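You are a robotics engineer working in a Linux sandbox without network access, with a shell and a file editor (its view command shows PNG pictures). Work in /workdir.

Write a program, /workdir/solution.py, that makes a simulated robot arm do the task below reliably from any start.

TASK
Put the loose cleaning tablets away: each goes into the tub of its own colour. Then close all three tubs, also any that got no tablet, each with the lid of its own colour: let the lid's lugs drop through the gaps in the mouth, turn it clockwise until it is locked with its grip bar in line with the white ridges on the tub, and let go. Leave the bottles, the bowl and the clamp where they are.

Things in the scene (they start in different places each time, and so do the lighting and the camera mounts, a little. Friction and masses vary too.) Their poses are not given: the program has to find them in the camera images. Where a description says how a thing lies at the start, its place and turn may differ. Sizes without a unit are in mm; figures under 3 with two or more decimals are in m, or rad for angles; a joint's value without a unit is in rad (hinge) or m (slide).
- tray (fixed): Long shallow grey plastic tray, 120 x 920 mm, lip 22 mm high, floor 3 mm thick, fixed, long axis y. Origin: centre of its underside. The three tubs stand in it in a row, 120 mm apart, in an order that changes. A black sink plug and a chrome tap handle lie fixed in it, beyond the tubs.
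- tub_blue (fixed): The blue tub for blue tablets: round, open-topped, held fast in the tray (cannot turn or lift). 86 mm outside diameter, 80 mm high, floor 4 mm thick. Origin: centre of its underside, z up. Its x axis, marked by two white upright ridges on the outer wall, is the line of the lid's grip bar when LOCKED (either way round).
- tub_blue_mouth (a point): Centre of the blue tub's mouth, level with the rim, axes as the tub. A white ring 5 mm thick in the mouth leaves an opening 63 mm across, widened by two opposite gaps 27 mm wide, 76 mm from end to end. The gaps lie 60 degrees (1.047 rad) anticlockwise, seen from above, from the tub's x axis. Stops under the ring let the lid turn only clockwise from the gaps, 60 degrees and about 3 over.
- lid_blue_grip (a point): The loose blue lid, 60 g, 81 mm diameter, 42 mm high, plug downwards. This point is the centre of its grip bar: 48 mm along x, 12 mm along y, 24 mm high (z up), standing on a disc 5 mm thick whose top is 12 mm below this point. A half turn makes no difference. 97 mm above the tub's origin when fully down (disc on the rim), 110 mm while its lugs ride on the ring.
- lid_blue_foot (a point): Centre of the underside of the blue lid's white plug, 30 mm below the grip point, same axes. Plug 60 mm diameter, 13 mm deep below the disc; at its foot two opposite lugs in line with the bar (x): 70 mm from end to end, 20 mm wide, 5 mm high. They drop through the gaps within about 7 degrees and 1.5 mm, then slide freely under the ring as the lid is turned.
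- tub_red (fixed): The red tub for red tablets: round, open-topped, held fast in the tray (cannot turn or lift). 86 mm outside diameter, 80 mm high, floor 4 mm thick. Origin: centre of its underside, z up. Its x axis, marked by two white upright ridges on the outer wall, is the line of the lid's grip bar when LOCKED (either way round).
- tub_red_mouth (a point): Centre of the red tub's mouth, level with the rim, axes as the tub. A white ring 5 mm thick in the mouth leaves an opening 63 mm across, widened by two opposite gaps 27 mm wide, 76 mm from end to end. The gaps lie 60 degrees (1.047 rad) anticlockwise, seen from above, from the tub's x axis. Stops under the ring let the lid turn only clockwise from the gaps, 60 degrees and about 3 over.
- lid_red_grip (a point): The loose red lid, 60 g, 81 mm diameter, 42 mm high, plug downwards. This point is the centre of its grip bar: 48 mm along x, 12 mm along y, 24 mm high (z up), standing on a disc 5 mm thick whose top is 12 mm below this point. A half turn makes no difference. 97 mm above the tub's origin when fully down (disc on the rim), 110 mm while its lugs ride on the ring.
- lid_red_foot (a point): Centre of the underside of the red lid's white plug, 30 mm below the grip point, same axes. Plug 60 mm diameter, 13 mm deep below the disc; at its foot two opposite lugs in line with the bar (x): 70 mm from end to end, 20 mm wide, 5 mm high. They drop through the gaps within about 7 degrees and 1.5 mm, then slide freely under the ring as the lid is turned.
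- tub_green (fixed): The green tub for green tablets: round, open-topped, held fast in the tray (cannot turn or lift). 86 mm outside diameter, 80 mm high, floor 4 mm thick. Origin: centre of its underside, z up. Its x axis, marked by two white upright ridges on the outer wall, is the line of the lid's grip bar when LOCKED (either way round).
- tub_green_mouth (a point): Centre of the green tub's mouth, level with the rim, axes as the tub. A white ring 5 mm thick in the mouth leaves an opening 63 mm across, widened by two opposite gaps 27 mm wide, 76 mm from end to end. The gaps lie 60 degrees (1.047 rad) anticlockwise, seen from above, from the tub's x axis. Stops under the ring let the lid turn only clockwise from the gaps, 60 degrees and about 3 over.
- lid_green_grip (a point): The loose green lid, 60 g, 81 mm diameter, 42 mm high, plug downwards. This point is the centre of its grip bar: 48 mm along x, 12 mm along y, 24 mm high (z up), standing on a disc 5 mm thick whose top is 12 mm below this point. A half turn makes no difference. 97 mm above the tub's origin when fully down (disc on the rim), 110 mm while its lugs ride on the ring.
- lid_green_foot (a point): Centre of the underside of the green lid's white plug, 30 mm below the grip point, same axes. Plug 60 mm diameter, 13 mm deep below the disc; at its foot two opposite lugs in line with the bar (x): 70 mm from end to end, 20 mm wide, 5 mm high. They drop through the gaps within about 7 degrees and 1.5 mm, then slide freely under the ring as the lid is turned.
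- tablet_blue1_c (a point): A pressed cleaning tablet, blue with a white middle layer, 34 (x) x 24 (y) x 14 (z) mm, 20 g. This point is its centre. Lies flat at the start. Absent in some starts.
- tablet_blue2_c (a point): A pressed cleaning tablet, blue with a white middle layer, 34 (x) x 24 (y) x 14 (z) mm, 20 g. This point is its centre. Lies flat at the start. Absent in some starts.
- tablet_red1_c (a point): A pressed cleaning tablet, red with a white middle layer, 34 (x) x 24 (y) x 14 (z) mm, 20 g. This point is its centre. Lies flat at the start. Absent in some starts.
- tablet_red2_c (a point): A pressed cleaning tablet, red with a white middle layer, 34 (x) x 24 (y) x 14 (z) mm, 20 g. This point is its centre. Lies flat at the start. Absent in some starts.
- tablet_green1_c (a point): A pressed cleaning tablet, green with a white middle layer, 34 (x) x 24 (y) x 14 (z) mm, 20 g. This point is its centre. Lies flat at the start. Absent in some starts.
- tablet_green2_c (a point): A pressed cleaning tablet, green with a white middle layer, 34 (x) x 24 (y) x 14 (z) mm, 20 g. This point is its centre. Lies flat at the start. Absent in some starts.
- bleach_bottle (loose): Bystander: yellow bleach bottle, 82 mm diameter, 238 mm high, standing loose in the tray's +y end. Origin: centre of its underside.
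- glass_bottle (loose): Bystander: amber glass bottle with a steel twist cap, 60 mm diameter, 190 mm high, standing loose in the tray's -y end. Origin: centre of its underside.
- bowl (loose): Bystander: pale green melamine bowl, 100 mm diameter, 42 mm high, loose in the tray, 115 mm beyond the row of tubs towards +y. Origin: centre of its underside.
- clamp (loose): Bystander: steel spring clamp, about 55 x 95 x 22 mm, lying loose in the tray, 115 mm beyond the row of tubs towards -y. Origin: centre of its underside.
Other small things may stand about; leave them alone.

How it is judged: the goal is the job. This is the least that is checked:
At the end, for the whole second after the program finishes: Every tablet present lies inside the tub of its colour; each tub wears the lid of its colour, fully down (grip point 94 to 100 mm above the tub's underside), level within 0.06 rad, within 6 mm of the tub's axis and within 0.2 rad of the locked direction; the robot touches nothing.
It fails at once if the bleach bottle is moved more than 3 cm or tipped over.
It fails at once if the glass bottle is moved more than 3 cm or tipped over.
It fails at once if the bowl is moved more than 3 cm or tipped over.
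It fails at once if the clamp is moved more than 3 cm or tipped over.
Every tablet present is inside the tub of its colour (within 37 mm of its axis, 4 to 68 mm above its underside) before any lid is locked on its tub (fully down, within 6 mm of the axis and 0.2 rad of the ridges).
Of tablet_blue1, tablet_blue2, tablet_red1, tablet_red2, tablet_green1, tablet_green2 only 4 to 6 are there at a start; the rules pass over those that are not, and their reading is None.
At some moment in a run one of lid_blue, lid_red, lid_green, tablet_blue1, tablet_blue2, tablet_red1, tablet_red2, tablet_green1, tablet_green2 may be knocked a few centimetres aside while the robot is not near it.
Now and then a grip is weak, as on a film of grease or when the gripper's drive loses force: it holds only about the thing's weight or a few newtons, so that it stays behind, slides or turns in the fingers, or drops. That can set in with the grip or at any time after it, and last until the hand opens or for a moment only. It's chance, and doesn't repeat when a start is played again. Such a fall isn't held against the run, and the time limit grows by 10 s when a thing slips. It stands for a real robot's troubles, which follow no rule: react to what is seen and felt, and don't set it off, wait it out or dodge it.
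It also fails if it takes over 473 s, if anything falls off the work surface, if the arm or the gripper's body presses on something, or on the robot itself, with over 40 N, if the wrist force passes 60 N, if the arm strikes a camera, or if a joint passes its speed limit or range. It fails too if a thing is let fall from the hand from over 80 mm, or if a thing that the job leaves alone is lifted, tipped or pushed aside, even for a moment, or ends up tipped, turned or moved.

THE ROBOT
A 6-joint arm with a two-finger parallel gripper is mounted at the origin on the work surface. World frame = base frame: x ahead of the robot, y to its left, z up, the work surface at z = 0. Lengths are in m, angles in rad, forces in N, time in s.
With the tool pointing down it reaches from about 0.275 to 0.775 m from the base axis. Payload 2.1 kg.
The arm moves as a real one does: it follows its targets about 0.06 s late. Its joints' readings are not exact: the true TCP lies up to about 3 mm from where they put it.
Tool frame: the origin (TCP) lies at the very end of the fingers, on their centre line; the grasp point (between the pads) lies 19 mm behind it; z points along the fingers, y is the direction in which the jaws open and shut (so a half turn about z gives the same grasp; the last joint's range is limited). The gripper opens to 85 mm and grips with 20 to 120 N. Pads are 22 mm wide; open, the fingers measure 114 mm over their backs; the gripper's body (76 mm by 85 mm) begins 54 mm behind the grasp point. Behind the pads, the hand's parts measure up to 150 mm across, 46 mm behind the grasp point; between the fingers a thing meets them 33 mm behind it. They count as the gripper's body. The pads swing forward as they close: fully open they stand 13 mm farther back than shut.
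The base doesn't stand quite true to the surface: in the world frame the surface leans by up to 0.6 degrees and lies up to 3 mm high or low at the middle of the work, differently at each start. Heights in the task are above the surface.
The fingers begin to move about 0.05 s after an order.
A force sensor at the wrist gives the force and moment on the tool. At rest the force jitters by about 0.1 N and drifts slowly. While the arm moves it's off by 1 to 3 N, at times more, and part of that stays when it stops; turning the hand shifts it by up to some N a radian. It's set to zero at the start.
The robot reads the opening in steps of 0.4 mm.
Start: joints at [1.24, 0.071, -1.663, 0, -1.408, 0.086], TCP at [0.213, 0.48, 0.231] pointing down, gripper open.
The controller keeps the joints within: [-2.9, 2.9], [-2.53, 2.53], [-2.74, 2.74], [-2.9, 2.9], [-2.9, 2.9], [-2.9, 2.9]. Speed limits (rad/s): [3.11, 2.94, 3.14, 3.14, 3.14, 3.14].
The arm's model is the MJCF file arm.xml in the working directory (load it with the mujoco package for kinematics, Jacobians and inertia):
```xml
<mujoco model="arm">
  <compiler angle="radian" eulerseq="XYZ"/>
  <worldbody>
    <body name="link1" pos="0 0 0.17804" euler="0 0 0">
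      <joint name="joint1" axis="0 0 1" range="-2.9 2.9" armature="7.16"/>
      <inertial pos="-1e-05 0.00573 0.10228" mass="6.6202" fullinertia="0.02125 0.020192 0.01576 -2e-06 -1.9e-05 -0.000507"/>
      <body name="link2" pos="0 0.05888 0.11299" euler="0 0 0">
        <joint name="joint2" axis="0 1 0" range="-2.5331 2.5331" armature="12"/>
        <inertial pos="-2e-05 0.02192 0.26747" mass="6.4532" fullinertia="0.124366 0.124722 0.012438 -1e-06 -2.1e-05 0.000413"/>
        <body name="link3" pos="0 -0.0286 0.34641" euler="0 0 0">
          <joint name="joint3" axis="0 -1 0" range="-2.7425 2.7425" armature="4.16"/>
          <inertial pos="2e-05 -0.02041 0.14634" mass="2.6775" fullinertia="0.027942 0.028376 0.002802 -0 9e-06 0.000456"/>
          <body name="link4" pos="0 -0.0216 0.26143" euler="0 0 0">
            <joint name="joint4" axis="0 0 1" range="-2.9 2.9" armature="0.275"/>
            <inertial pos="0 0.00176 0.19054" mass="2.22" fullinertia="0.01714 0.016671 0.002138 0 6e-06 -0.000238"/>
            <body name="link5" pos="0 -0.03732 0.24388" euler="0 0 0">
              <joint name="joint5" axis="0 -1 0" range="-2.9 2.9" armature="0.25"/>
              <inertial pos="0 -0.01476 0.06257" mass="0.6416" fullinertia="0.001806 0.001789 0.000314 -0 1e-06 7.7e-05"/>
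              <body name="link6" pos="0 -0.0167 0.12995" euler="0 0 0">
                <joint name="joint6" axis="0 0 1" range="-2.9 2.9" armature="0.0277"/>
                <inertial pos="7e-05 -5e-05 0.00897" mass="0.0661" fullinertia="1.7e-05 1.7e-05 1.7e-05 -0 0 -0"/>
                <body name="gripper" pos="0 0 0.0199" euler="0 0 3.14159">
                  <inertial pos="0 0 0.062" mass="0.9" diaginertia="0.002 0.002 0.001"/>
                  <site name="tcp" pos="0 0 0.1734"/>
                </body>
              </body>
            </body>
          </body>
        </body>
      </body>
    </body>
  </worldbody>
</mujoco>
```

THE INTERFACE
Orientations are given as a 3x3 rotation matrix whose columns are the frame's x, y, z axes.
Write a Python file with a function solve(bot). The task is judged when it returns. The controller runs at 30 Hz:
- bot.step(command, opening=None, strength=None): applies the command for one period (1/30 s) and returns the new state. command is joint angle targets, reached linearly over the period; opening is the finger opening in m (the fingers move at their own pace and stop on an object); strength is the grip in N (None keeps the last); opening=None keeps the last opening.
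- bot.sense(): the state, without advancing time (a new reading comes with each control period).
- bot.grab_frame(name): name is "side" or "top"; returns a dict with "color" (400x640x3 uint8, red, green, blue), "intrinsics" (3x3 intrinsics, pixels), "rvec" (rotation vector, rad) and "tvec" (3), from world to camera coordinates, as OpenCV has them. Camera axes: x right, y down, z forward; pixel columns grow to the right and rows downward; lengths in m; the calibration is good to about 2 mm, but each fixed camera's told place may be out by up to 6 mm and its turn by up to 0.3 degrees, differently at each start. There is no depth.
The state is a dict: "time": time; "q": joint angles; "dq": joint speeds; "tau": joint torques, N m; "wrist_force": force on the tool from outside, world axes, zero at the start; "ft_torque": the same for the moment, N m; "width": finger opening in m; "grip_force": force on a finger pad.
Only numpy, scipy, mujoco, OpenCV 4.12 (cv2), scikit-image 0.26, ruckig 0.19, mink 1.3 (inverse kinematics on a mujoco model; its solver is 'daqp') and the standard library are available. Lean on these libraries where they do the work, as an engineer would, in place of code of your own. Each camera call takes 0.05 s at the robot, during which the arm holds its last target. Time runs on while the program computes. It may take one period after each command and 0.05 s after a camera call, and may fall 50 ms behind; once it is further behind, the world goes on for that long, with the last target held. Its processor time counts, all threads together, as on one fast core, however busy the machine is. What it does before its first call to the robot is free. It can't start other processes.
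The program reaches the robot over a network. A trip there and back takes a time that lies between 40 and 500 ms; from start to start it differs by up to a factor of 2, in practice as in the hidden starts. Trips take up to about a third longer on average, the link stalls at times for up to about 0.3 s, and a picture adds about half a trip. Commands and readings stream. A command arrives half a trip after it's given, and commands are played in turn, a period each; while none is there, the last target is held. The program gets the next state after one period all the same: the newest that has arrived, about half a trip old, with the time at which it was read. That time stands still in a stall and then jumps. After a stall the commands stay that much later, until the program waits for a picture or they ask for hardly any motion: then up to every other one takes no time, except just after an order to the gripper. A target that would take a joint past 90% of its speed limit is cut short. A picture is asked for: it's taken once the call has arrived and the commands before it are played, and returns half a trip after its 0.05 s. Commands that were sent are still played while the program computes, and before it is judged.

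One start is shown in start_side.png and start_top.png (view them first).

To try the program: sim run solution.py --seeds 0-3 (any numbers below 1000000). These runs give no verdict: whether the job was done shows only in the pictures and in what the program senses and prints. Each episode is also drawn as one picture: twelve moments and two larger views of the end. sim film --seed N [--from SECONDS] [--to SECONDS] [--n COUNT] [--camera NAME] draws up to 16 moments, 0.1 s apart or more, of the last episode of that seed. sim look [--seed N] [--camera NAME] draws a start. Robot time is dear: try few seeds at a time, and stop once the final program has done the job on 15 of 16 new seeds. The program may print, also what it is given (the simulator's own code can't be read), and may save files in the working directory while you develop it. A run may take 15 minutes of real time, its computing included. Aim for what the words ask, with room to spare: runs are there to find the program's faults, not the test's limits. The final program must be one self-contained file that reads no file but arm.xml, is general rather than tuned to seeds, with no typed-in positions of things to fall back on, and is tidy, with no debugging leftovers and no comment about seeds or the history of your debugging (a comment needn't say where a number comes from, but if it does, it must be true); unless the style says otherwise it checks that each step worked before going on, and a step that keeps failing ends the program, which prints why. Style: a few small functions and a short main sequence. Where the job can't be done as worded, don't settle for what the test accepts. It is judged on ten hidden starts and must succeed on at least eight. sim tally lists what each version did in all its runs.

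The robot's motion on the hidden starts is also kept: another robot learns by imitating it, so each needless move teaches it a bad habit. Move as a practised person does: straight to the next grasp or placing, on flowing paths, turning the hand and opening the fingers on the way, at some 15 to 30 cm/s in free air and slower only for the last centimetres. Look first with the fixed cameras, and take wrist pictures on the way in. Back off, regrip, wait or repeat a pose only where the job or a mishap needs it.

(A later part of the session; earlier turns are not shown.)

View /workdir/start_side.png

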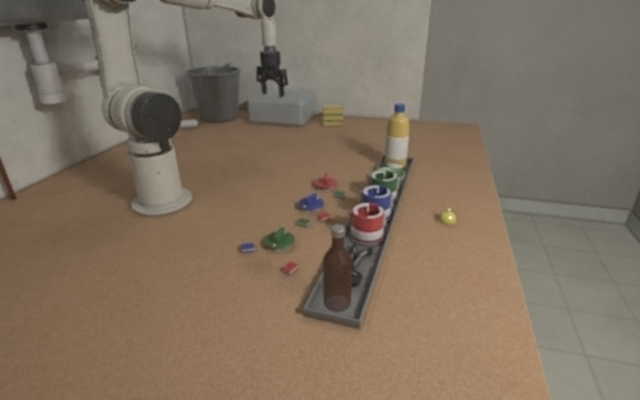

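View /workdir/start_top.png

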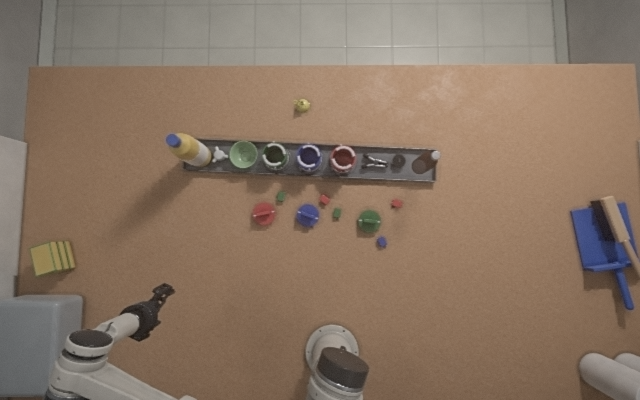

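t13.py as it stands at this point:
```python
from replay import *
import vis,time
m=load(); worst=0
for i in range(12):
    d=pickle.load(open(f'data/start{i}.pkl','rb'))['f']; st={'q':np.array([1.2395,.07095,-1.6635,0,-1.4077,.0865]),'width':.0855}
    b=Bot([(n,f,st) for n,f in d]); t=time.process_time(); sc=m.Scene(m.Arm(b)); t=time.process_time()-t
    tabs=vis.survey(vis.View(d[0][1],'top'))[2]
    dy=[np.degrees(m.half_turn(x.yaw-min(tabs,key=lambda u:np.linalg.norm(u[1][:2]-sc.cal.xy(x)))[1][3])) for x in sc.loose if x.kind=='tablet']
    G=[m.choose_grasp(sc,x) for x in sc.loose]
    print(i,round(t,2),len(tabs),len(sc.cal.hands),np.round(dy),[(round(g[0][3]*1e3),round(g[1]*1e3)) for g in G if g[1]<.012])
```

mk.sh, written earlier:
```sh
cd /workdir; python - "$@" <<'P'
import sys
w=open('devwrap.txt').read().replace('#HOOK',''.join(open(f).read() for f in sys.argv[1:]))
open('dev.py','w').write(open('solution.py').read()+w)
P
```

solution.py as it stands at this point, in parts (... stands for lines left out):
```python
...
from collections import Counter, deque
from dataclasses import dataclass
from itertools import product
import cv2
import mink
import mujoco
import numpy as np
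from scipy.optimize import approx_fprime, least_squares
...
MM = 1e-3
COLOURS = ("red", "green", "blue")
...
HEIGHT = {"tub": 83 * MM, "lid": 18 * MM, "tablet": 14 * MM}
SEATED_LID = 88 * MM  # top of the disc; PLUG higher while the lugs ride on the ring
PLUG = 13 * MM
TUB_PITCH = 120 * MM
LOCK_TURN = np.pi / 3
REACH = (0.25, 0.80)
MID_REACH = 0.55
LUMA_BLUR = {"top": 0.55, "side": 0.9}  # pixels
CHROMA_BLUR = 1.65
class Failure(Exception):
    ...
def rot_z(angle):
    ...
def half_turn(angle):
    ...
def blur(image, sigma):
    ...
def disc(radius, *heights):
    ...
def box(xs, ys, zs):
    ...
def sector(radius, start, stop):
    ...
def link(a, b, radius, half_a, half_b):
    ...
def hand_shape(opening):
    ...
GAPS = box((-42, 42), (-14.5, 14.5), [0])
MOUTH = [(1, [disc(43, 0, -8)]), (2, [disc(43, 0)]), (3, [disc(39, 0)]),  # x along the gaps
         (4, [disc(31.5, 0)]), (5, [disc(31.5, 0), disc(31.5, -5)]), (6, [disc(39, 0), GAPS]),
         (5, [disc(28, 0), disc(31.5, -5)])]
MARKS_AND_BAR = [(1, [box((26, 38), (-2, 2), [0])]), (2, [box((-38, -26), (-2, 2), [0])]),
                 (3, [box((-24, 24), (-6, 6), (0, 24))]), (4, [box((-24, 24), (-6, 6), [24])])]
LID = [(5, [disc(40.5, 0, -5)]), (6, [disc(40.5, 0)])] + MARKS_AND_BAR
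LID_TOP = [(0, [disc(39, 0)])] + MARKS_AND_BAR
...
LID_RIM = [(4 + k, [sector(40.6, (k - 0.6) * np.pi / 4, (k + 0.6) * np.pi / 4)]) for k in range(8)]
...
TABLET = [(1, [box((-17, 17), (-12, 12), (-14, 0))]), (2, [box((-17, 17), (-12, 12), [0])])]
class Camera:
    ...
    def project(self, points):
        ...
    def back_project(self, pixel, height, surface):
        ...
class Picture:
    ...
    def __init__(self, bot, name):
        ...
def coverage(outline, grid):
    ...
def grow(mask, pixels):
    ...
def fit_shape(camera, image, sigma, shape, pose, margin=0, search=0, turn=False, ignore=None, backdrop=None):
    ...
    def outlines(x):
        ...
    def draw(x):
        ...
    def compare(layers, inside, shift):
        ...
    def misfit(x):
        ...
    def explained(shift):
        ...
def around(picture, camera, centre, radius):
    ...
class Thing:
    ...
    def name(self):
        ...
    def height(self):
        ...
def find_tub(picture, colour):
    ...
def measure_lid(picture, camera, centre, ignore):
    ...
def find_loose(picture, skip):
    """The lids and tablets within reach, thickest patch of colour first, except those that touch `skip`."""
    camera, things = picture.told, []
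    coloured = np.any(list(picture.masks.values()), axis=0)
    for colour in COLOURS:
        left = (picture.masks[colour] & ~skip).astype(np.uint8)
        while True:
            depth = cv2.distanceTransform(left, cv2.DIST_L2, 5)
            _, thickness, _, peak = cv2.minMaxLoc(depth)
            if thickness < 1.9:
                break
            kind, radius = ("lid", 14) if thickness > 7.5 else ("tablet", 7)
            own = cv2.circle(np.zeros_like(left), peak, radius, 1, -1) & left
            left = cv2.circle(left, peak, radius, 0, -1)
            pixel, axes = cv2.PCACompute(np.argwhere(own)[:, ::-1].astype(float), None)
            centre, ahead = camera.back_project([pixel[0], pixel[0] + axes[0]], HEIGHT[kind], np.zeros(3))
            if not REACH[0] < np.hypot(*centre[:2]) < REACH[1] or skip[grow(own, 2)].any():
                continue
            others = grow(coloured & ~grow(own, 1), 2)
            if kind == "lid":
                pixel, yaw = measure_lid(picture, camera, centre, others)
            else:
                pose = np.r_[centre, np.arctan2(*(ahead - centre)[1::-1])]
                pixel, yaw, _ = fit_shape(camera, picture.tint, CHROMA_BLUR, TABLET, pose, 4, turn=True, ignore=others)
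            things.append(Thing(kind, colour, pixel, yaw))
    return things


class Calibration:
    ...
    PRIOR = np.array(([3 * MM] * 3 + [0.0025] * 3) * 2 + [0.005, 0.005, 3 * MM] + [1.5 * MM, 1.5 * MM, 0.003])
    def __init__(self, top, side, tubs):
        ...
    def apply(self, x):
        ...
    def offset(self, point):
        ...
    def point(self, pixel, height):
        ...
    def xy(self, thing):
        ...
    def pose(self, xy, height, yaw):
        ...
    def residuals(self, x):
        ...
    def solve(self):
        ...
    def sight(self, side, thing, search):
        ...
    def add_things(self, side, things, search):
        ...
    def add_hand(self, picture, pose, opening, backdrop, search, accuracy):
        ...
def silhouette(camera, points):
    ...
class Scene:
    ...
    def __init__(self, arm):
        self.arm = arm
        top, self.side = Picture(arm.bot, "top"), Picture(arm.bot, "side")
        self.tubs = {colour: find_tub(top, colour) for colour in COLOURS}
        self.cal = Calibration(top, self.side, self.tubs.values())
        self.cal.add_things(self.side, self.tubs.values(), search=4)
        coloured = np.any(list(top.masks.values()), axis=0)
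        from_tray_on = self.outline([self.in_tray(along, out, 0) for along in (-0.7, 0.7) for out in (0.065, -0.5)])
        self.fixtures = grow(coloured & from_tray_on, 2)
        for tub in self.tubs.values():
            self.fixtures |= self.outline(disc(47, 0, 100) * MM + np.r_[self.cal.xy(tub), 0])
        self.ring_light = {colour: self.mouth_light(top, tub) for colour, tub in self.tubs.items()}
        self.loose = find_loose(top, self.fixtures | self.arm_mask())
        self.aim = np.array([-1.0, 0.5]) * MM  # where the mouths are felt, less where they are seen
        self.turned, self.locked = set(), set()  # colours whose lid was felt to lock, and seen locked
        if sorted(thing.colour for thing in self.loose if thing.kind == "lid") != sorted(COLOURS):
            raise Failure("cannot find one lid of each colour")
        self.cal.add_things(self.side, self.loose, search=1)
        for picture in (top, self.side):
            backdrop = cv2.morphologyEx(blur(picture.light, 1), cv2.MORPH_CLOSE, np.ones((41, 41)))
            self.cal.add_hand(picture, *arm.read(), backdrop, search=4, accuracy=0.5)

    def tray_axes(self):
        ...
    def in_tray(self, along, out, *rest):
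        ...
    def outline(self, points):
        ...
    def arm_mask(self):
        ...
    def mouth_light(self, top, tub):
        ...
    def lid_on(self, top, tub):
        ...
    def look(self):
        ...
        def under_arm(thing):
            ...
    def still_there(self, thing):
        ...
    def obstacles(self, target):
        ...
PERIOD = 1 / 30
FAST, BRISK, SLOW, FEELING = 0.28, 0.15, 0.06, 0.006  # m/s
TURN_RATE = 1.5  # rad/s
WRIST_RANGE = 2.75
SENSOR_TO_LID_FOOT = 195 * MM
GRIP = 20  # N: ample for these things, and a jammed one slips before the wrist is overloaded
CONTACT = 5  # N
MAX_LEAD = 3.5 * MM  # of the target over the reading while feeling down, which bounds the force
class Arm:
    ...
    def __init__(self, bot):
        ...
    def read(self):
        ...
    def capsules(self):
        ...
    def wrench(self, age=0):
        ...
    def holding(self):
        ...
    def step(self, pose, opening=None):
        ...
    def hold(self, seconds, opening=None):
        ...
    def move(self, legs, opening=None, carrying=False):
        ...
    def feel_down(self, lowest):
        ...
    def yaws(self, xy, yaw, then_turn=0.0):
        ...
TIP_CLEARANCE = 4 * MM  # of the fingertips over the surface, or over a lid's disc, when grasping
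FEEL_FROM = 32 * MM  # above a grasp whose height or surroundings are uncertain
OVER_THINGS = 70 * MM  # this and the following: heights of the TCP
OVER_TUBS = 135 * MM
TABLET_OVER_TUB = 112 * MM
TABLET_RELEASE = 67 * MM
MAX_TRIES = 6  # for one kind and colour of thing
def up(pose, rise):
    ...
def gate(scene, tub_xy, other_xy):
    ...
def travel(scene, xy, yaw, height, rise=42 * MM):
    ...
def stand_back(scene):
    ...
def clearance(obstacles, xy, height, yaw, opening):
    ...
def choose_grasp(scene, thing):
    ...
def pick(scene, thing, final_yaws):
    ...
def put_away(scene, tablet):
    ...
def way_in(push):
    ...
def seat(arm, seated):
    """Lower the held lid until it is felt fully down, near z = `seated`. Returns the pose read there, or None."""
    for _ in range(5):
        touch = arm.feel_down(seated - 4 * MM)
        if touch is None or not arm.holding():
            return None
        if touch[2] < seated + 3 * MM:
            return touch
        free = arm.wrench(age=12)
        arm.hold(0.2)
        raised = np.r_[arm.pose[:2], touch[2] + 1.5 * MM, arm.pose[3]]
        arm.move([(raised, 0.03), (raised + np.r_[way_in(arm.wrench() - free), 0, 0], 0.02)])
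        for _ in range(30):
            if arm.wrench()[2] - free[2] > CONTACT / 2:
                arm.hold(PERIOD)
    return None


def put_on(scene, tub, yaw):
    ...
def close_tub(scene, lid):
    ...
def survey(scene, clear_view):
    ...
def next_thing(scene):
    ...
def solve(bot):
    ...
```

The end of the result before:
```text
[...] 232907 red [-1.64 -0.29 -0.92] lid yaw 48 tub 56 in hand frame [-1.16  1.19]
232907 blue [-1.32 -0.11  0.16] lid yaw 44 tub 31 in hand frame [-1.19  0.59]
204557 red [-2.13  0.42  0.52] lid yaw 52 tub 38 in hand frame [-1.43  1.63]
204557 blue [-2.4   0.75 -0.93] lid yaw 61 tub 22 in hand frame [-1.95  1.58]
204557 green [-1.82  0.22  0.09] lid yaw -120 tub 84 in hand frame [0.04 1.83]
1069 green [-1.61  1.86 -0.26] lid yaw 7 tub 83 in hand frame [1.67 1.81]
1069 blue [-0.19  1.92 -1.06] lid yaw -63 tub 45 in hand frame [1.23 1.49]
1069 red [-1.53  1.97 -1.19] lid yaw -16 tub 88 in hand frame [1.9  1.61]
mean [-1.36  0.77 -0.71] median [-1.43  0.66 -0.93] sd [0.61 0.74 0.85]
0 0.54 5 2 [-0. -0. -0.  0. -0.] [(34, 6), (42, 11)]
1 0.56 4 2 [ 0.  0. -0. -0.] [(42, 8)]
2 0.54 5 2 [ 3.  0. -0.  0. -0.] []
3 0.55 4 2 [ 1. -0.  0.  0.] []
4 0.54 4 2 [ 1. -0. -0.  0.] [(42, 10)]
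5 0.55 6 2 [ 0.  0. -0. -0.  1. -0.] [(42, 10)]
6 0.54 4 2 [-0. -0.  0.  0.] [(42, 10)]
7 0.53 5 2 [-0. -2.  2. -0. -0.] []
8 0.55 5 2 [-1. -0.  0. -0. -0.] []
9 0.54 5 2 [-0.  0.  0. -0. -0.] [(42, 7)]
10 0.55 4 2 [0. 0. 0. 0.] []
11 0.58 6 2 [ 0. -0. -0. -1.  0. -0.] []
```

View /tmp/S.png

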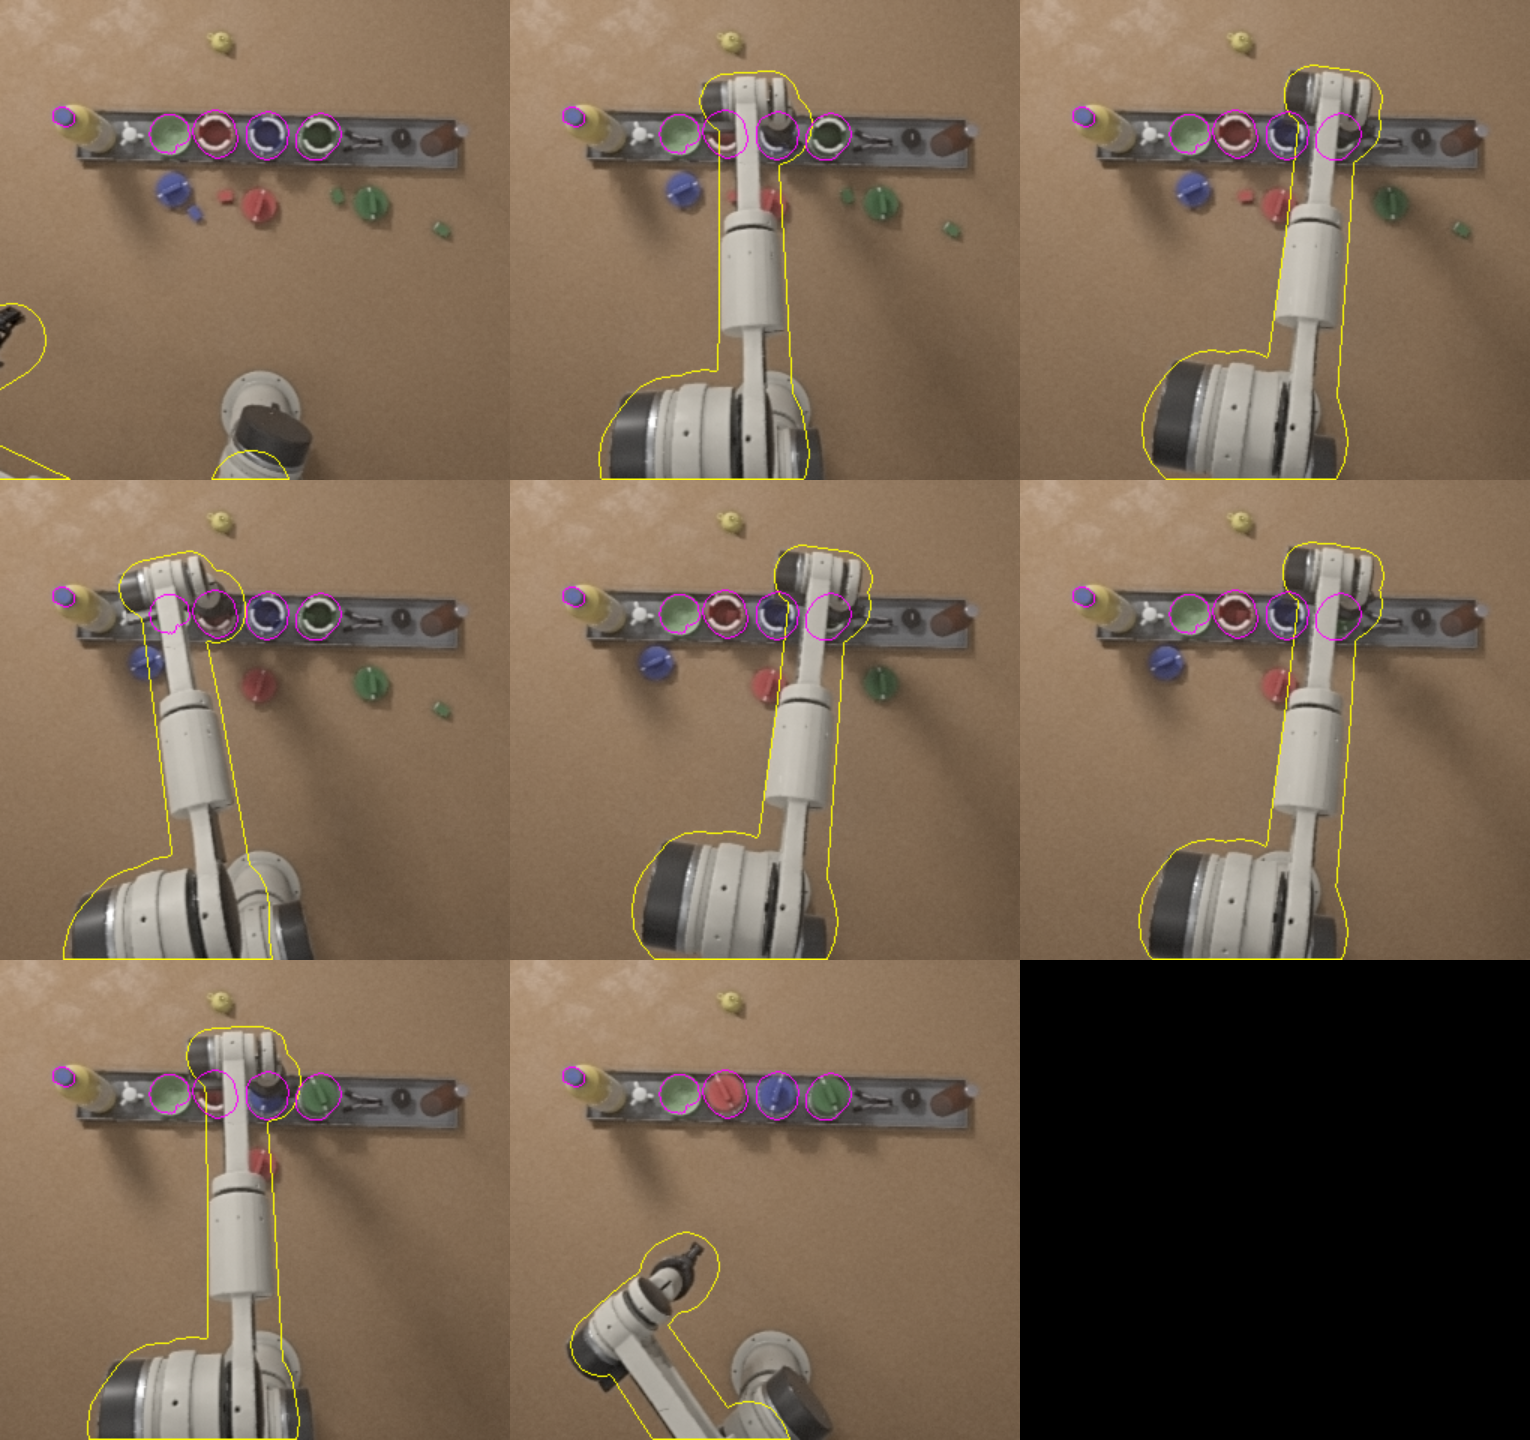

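```bash
cd /workdir; python - <<'E'
s=open('solution.py').read()
def R(a,b):
    global s
    assert s.count(a)==1,a
    s=s.replace(a,b)
R('[-1.0, 0.5]','[-1.3, 0.7]')
R('seated - 4 * MM','seated - 7 * MM')
R('''        left = (picture.masks[colour] & ~skip).astype(np.uint8)
''','''        patches = cv2.connectedComponents(picture.masks[colour].astype(np.uint8))[1]
        left = (picture.masks[colour] & ~np.isin(patches, np.unique(patches[skip]))).astype(np.uint8)
''')
R(' or skip[grow(own, 2)].any():',':')
open('solution.py','w').write(s)
E
OMP_NUM_THREADS=1 python t13.py | cut -c1-60; sh mk.sh; sim run dev.py --seeds 20-25
```

```text
0 0.55 5 2 [-0. -0. -0.  0. -0.] [(34, 6), (42, 11)]
1 0.56 4 2 [ 0.  0. -0. -0.] [(42, 8)]
2 0.55 5 2 [ 3.  0. -0.  0. -0.] []
3 0.54 4 2 [ 1. -0.  0.  0.] []
4 0.54 4 2 [ 1. -0. -0.  0.] [(42, 10)]
5 0.56 6 2 [ 0.  0. -0. -0.  1. -0.] [(42, 10)]
6 0.53 4 2 [-0. -0.  0.  0.] [(42, 10)]
7 0.54 5 2 [-0. -2.  2. -0. -0.] []
8 0.54 5 2 [-1. -0.  0. -0. -0.] []
9 0.55 5 2 [-0.  0.  0. -0. -0.] [(42, 7)]
10 0.53 4 2 [0. 0. 0. 0.] []
11 0.56 6 2 [ 0. -0. -0. -1.  0. -0.] []
seed 20: ran (118.03 s, 2.02 s of it while the program computed)
  peaks (forces smoothed over 0.04 s; joint_speed as a share of its limit): {'wrist_N': 26.4, 'joint_speed': 0.54}
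  printed:
       7.9 blue tablet: done
      14.1 blue tablet: done
      20.7 red tablet: done
      27.3 red tablet: moved, missed or slipped; looking again
      28.8     stand_back .
      36.2 red tablet: done
      37.6     choose_grasp green tablet room 23.8 open 42 hidden True on_tub False
      43.1 green tablet: done
      50.0 green tablet: done
      59.7     way_in [-1.21 -1.05] [-3.69  0.03 12.53  0.1   0.62 -0.  ]
      61.6     way_in [-1.45 -0.67] [-3.92 -0.18 12.89  0.03  0.62 -0.  ]
      63.6     way_in [1.05 1.21] [-4.72  1.02 13.71  0.12  0.99  0.01]
      65.5     way_in [-0.75 -1.41] [-3.6  -0.19 12.37  0.13  0.61 -0.01]
      67.5     way_in [-0.34  1.56] [-4.29  0.91 13.86  0.09  0.82  0.01]
      68.4     seat NOT SEATED
      69.2 blue lid: moved, missed or slipped; looking again
      71.4     stand_back .
      72.2     MOVED blue lid 307 mm to [ 0.65 -0.  ] True
      78.7     way_in [-1.15 -1.11] [-3.68 -1.02 11.02 -0.    0.51  0.04]
      82.5     seat z error -0.3 side force before [ 0.34 -1.26]
      84.0 green lid: done
      85.4 blue lid: moved, missed or slipped; looking again
      87.5     stand_back .
      97.8     seat z error -0.5 side force before [0.4  0.04]
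      99.4 red lid: done
     100.6 blue lid: moved, missed or slipped; looking again
     102.7     stand_back .
     103.5     choose_grasp blue lid room 298.9 open 32 hidden False on_tub True
     113.5 blue lid: done
     115.8     stand_back .
     116.5 the tablets are put away and all three lids are locked
    log 20072
seed 21: ran (94.28 s, 1.54 s of it while the program computed)
  peaks (forces smoothed over 0.04 s; joint_speed as a share of its limit): {'wrist_N': 32.07, 'joint_speed': 0.57}
  printed:
       7.9 red tablet: done
      14.3 green tablet: done
      21.1 green tablet: done
      27.9 red tablet: done
      35.0 blue tablet: done
      44.2     way_in [1.55 0.4 ] [-3.    1.24 12.65  0.16  0.89 -0.02]
      46.2     way_in [1.52 0.5 ] [-1.8   0.71 10.35  0.04  0.66 -0.01]
      48.2     way_in [1.6  0.01] [-5.69  1.06 13.24  0.21  1.2   0.  ]
      50.0     way_in [-1.57  0.28] [-4.25  0.42 10.62  0.06  0.71 -0.01]
      51.8     way_in [ 1.21 -1.04] [-4.67  0.44 10.76  0.12  0.95  0.02]
      52.7     seat NOT SEATED
      53.6 green lid: moved, missed or slipped; looking again
      55.8     stand_back .
      56.7     MOVED red lid 48 mm to [ 0.52 -0.24] False
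      56.7     MOVED green lid 250 mm to [ 0.66 -0.11] True
      65.7     seat z error -1.2 side force before [ 0.35 -0.22]
      67.3 red lid: done
      77.3     seat z error -1.1 side force before [ 0.22 -0.19]
      78.8 blue lid: done
      79.6     choose_grasp green lid room 179.5 open 32 hidden False on_tub True
      89.7 green lid: done
      91.8     stand_back .
      92.7 the tablets are put away and all three lids are locked
    log 153921
seed 22: ran (96.03 s, 2.19 s of it while the program computed)
  peaks (forces smoothed over 0.04 s; joint_speed as a share of its limit): {'wrist_N': 27.18, 'joint_speed': 0.55}
  printed:
       6.5 green tablet: moved, missed or slipped; looking again
       8.0     stand_back .
      14.4 green tablet: done
      19.6 red tablet: moved, missed or slipped; looking again
      21.2     stand_back .
      27.6 blue tablet: done
      34.2 blue tablet: done
      41.8 green tablet: done
      48.3 red tablet: done
      55.6 red tablet: done
      66.2     seat z error 0.0 side force before [ 0.3  -0.11]
      67.7 green lid: done
      77.4     seat z error -0.3 side force before [ 0.39 -0.4 ]
      78.9 blue lid: done
      89.9     seat z error -0.6 side force before [0.05 0.14]
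      91.4 red lid: done
      93.5     stand_back .
      94.5 the tablets are put away and all three lids are locked
    log 357083
seed 23: ran (70.88 s, 1.23 s of it while the program computed)
  peaks (forces smoothed over 0.04 s; joint_speed as a share of its limit): {'wrist_N': 28.52, 'joint_speed': 0.54}
  printed:
       8.0 red tablet: done
       9.0     lid jitter blue lid 1.1
      15.0 red tablet: done
      16.7     choose_grasp green tablet room 30.6 open 42 hidden True on_tub False
      22.2 green tablet: done
      28.9 green tablet: done
      40.9     seat z error -2.2 side force before [ 0.11 -0.07]
      42.4 green lid: done
      43.8     choose_grasp red lid room 78.2 open 32 hidden True on_tub False
      52.6     seat z error -0.6 side force before [-0.28 -0.32]
      54.2 red lid: done
      64.7     seat z error -1.7 side force before [-0.29 -1.71]
      66.2 blue lid: done
      68.4     stand_back .
      69.2 the tablets are put away and all three lids are locked
    log 56895
seed 24: ran (43.18 s, 1.3 s of it while the program computed)
  peaks (forces smoothed over 0.04 s; joint_speed as a share of its limit): {'wrist_N': 44.22, 'joint_speed': 0.43}
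  printed:
       8.2 blue tablet: done
      15.9 green tablet: done
      22.4 green tablet: done
      30.0 red tablet: done
      31.0     MOVED green tablet 356 mm to [ 0.53 -0.04] False
      31.0     MOVED green tablet 356 mm to [ 0.51 -0.04] False
      31.0     choose_grasp green tablet room -18.0 open 52 hidden False on_tub False
      39.0 green tablet: moved, missed or slipped; looking again
      40.8     stand_back .
      41.7     MISSING ['green tablet']
      41.7 stopped: cannot find the green tablet any more
    log 302375
seed 25: ran (41.48 s, 2.14 s of it while the program computed)
  peaks (forces smoothed over 0.04 s; joint_speed as a share of its limit): {'wrist_N': 2.88, 'joint_speed': 0.37}
  printed:
       6.0 green tablet: moved, missed or slipped; looking again
       7.9     stand_back .
       9.0     MOVED red lid 183 mm to [ 0.63 -0.07] True
       9.0     MOVED blue lid 269 mm to [ 0.65 -0.17] True
      12.3 green tablet: moved, missed or slipped; looking again
      14.1     stand_back .
      15.1     MOVED blue lid 4 mm to [ 0.65 -0.17] True
      18.4 green tablet: moved, missed or slipped; looking again
      20.2     stand_back .
      24.6 green tablet: moved, missed or slipped; looking again
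      26.4     stand_back .
      27.4     lid jitter green lid 1.1
      27.4     lid jitter red lid 1.1
      27.4     lid jitter blue lid 2.9
      30.8 green tablet: moved, missed or slipped; looking again
      32.6     stand_back .
      33.6     lid jitter red lid 1.0
      37.0 green tablet: moved, missed or slipped; looking again
      38.9     stand_back .
      40.0     lid jitter blue lid 2.2
      40.0 stopped: too many failed tries with the green tablet
    log 278436
seed 20 drawn, picture: /workdir/pics/film_25_20.png
seed 21 drawn, picture: /workdir/pics/film_25_21.png
seed 22 drawn, picture: /workdir/pics/film_25_22.png
seed 23 drawn, picture: /workdir/pics/film_25_23.png
seed 24 drawn, picture: /workdir/pics/film_25_24.png
seed 25 drawn, picture: /workdir/pics/film_25_25.png
6 run
```

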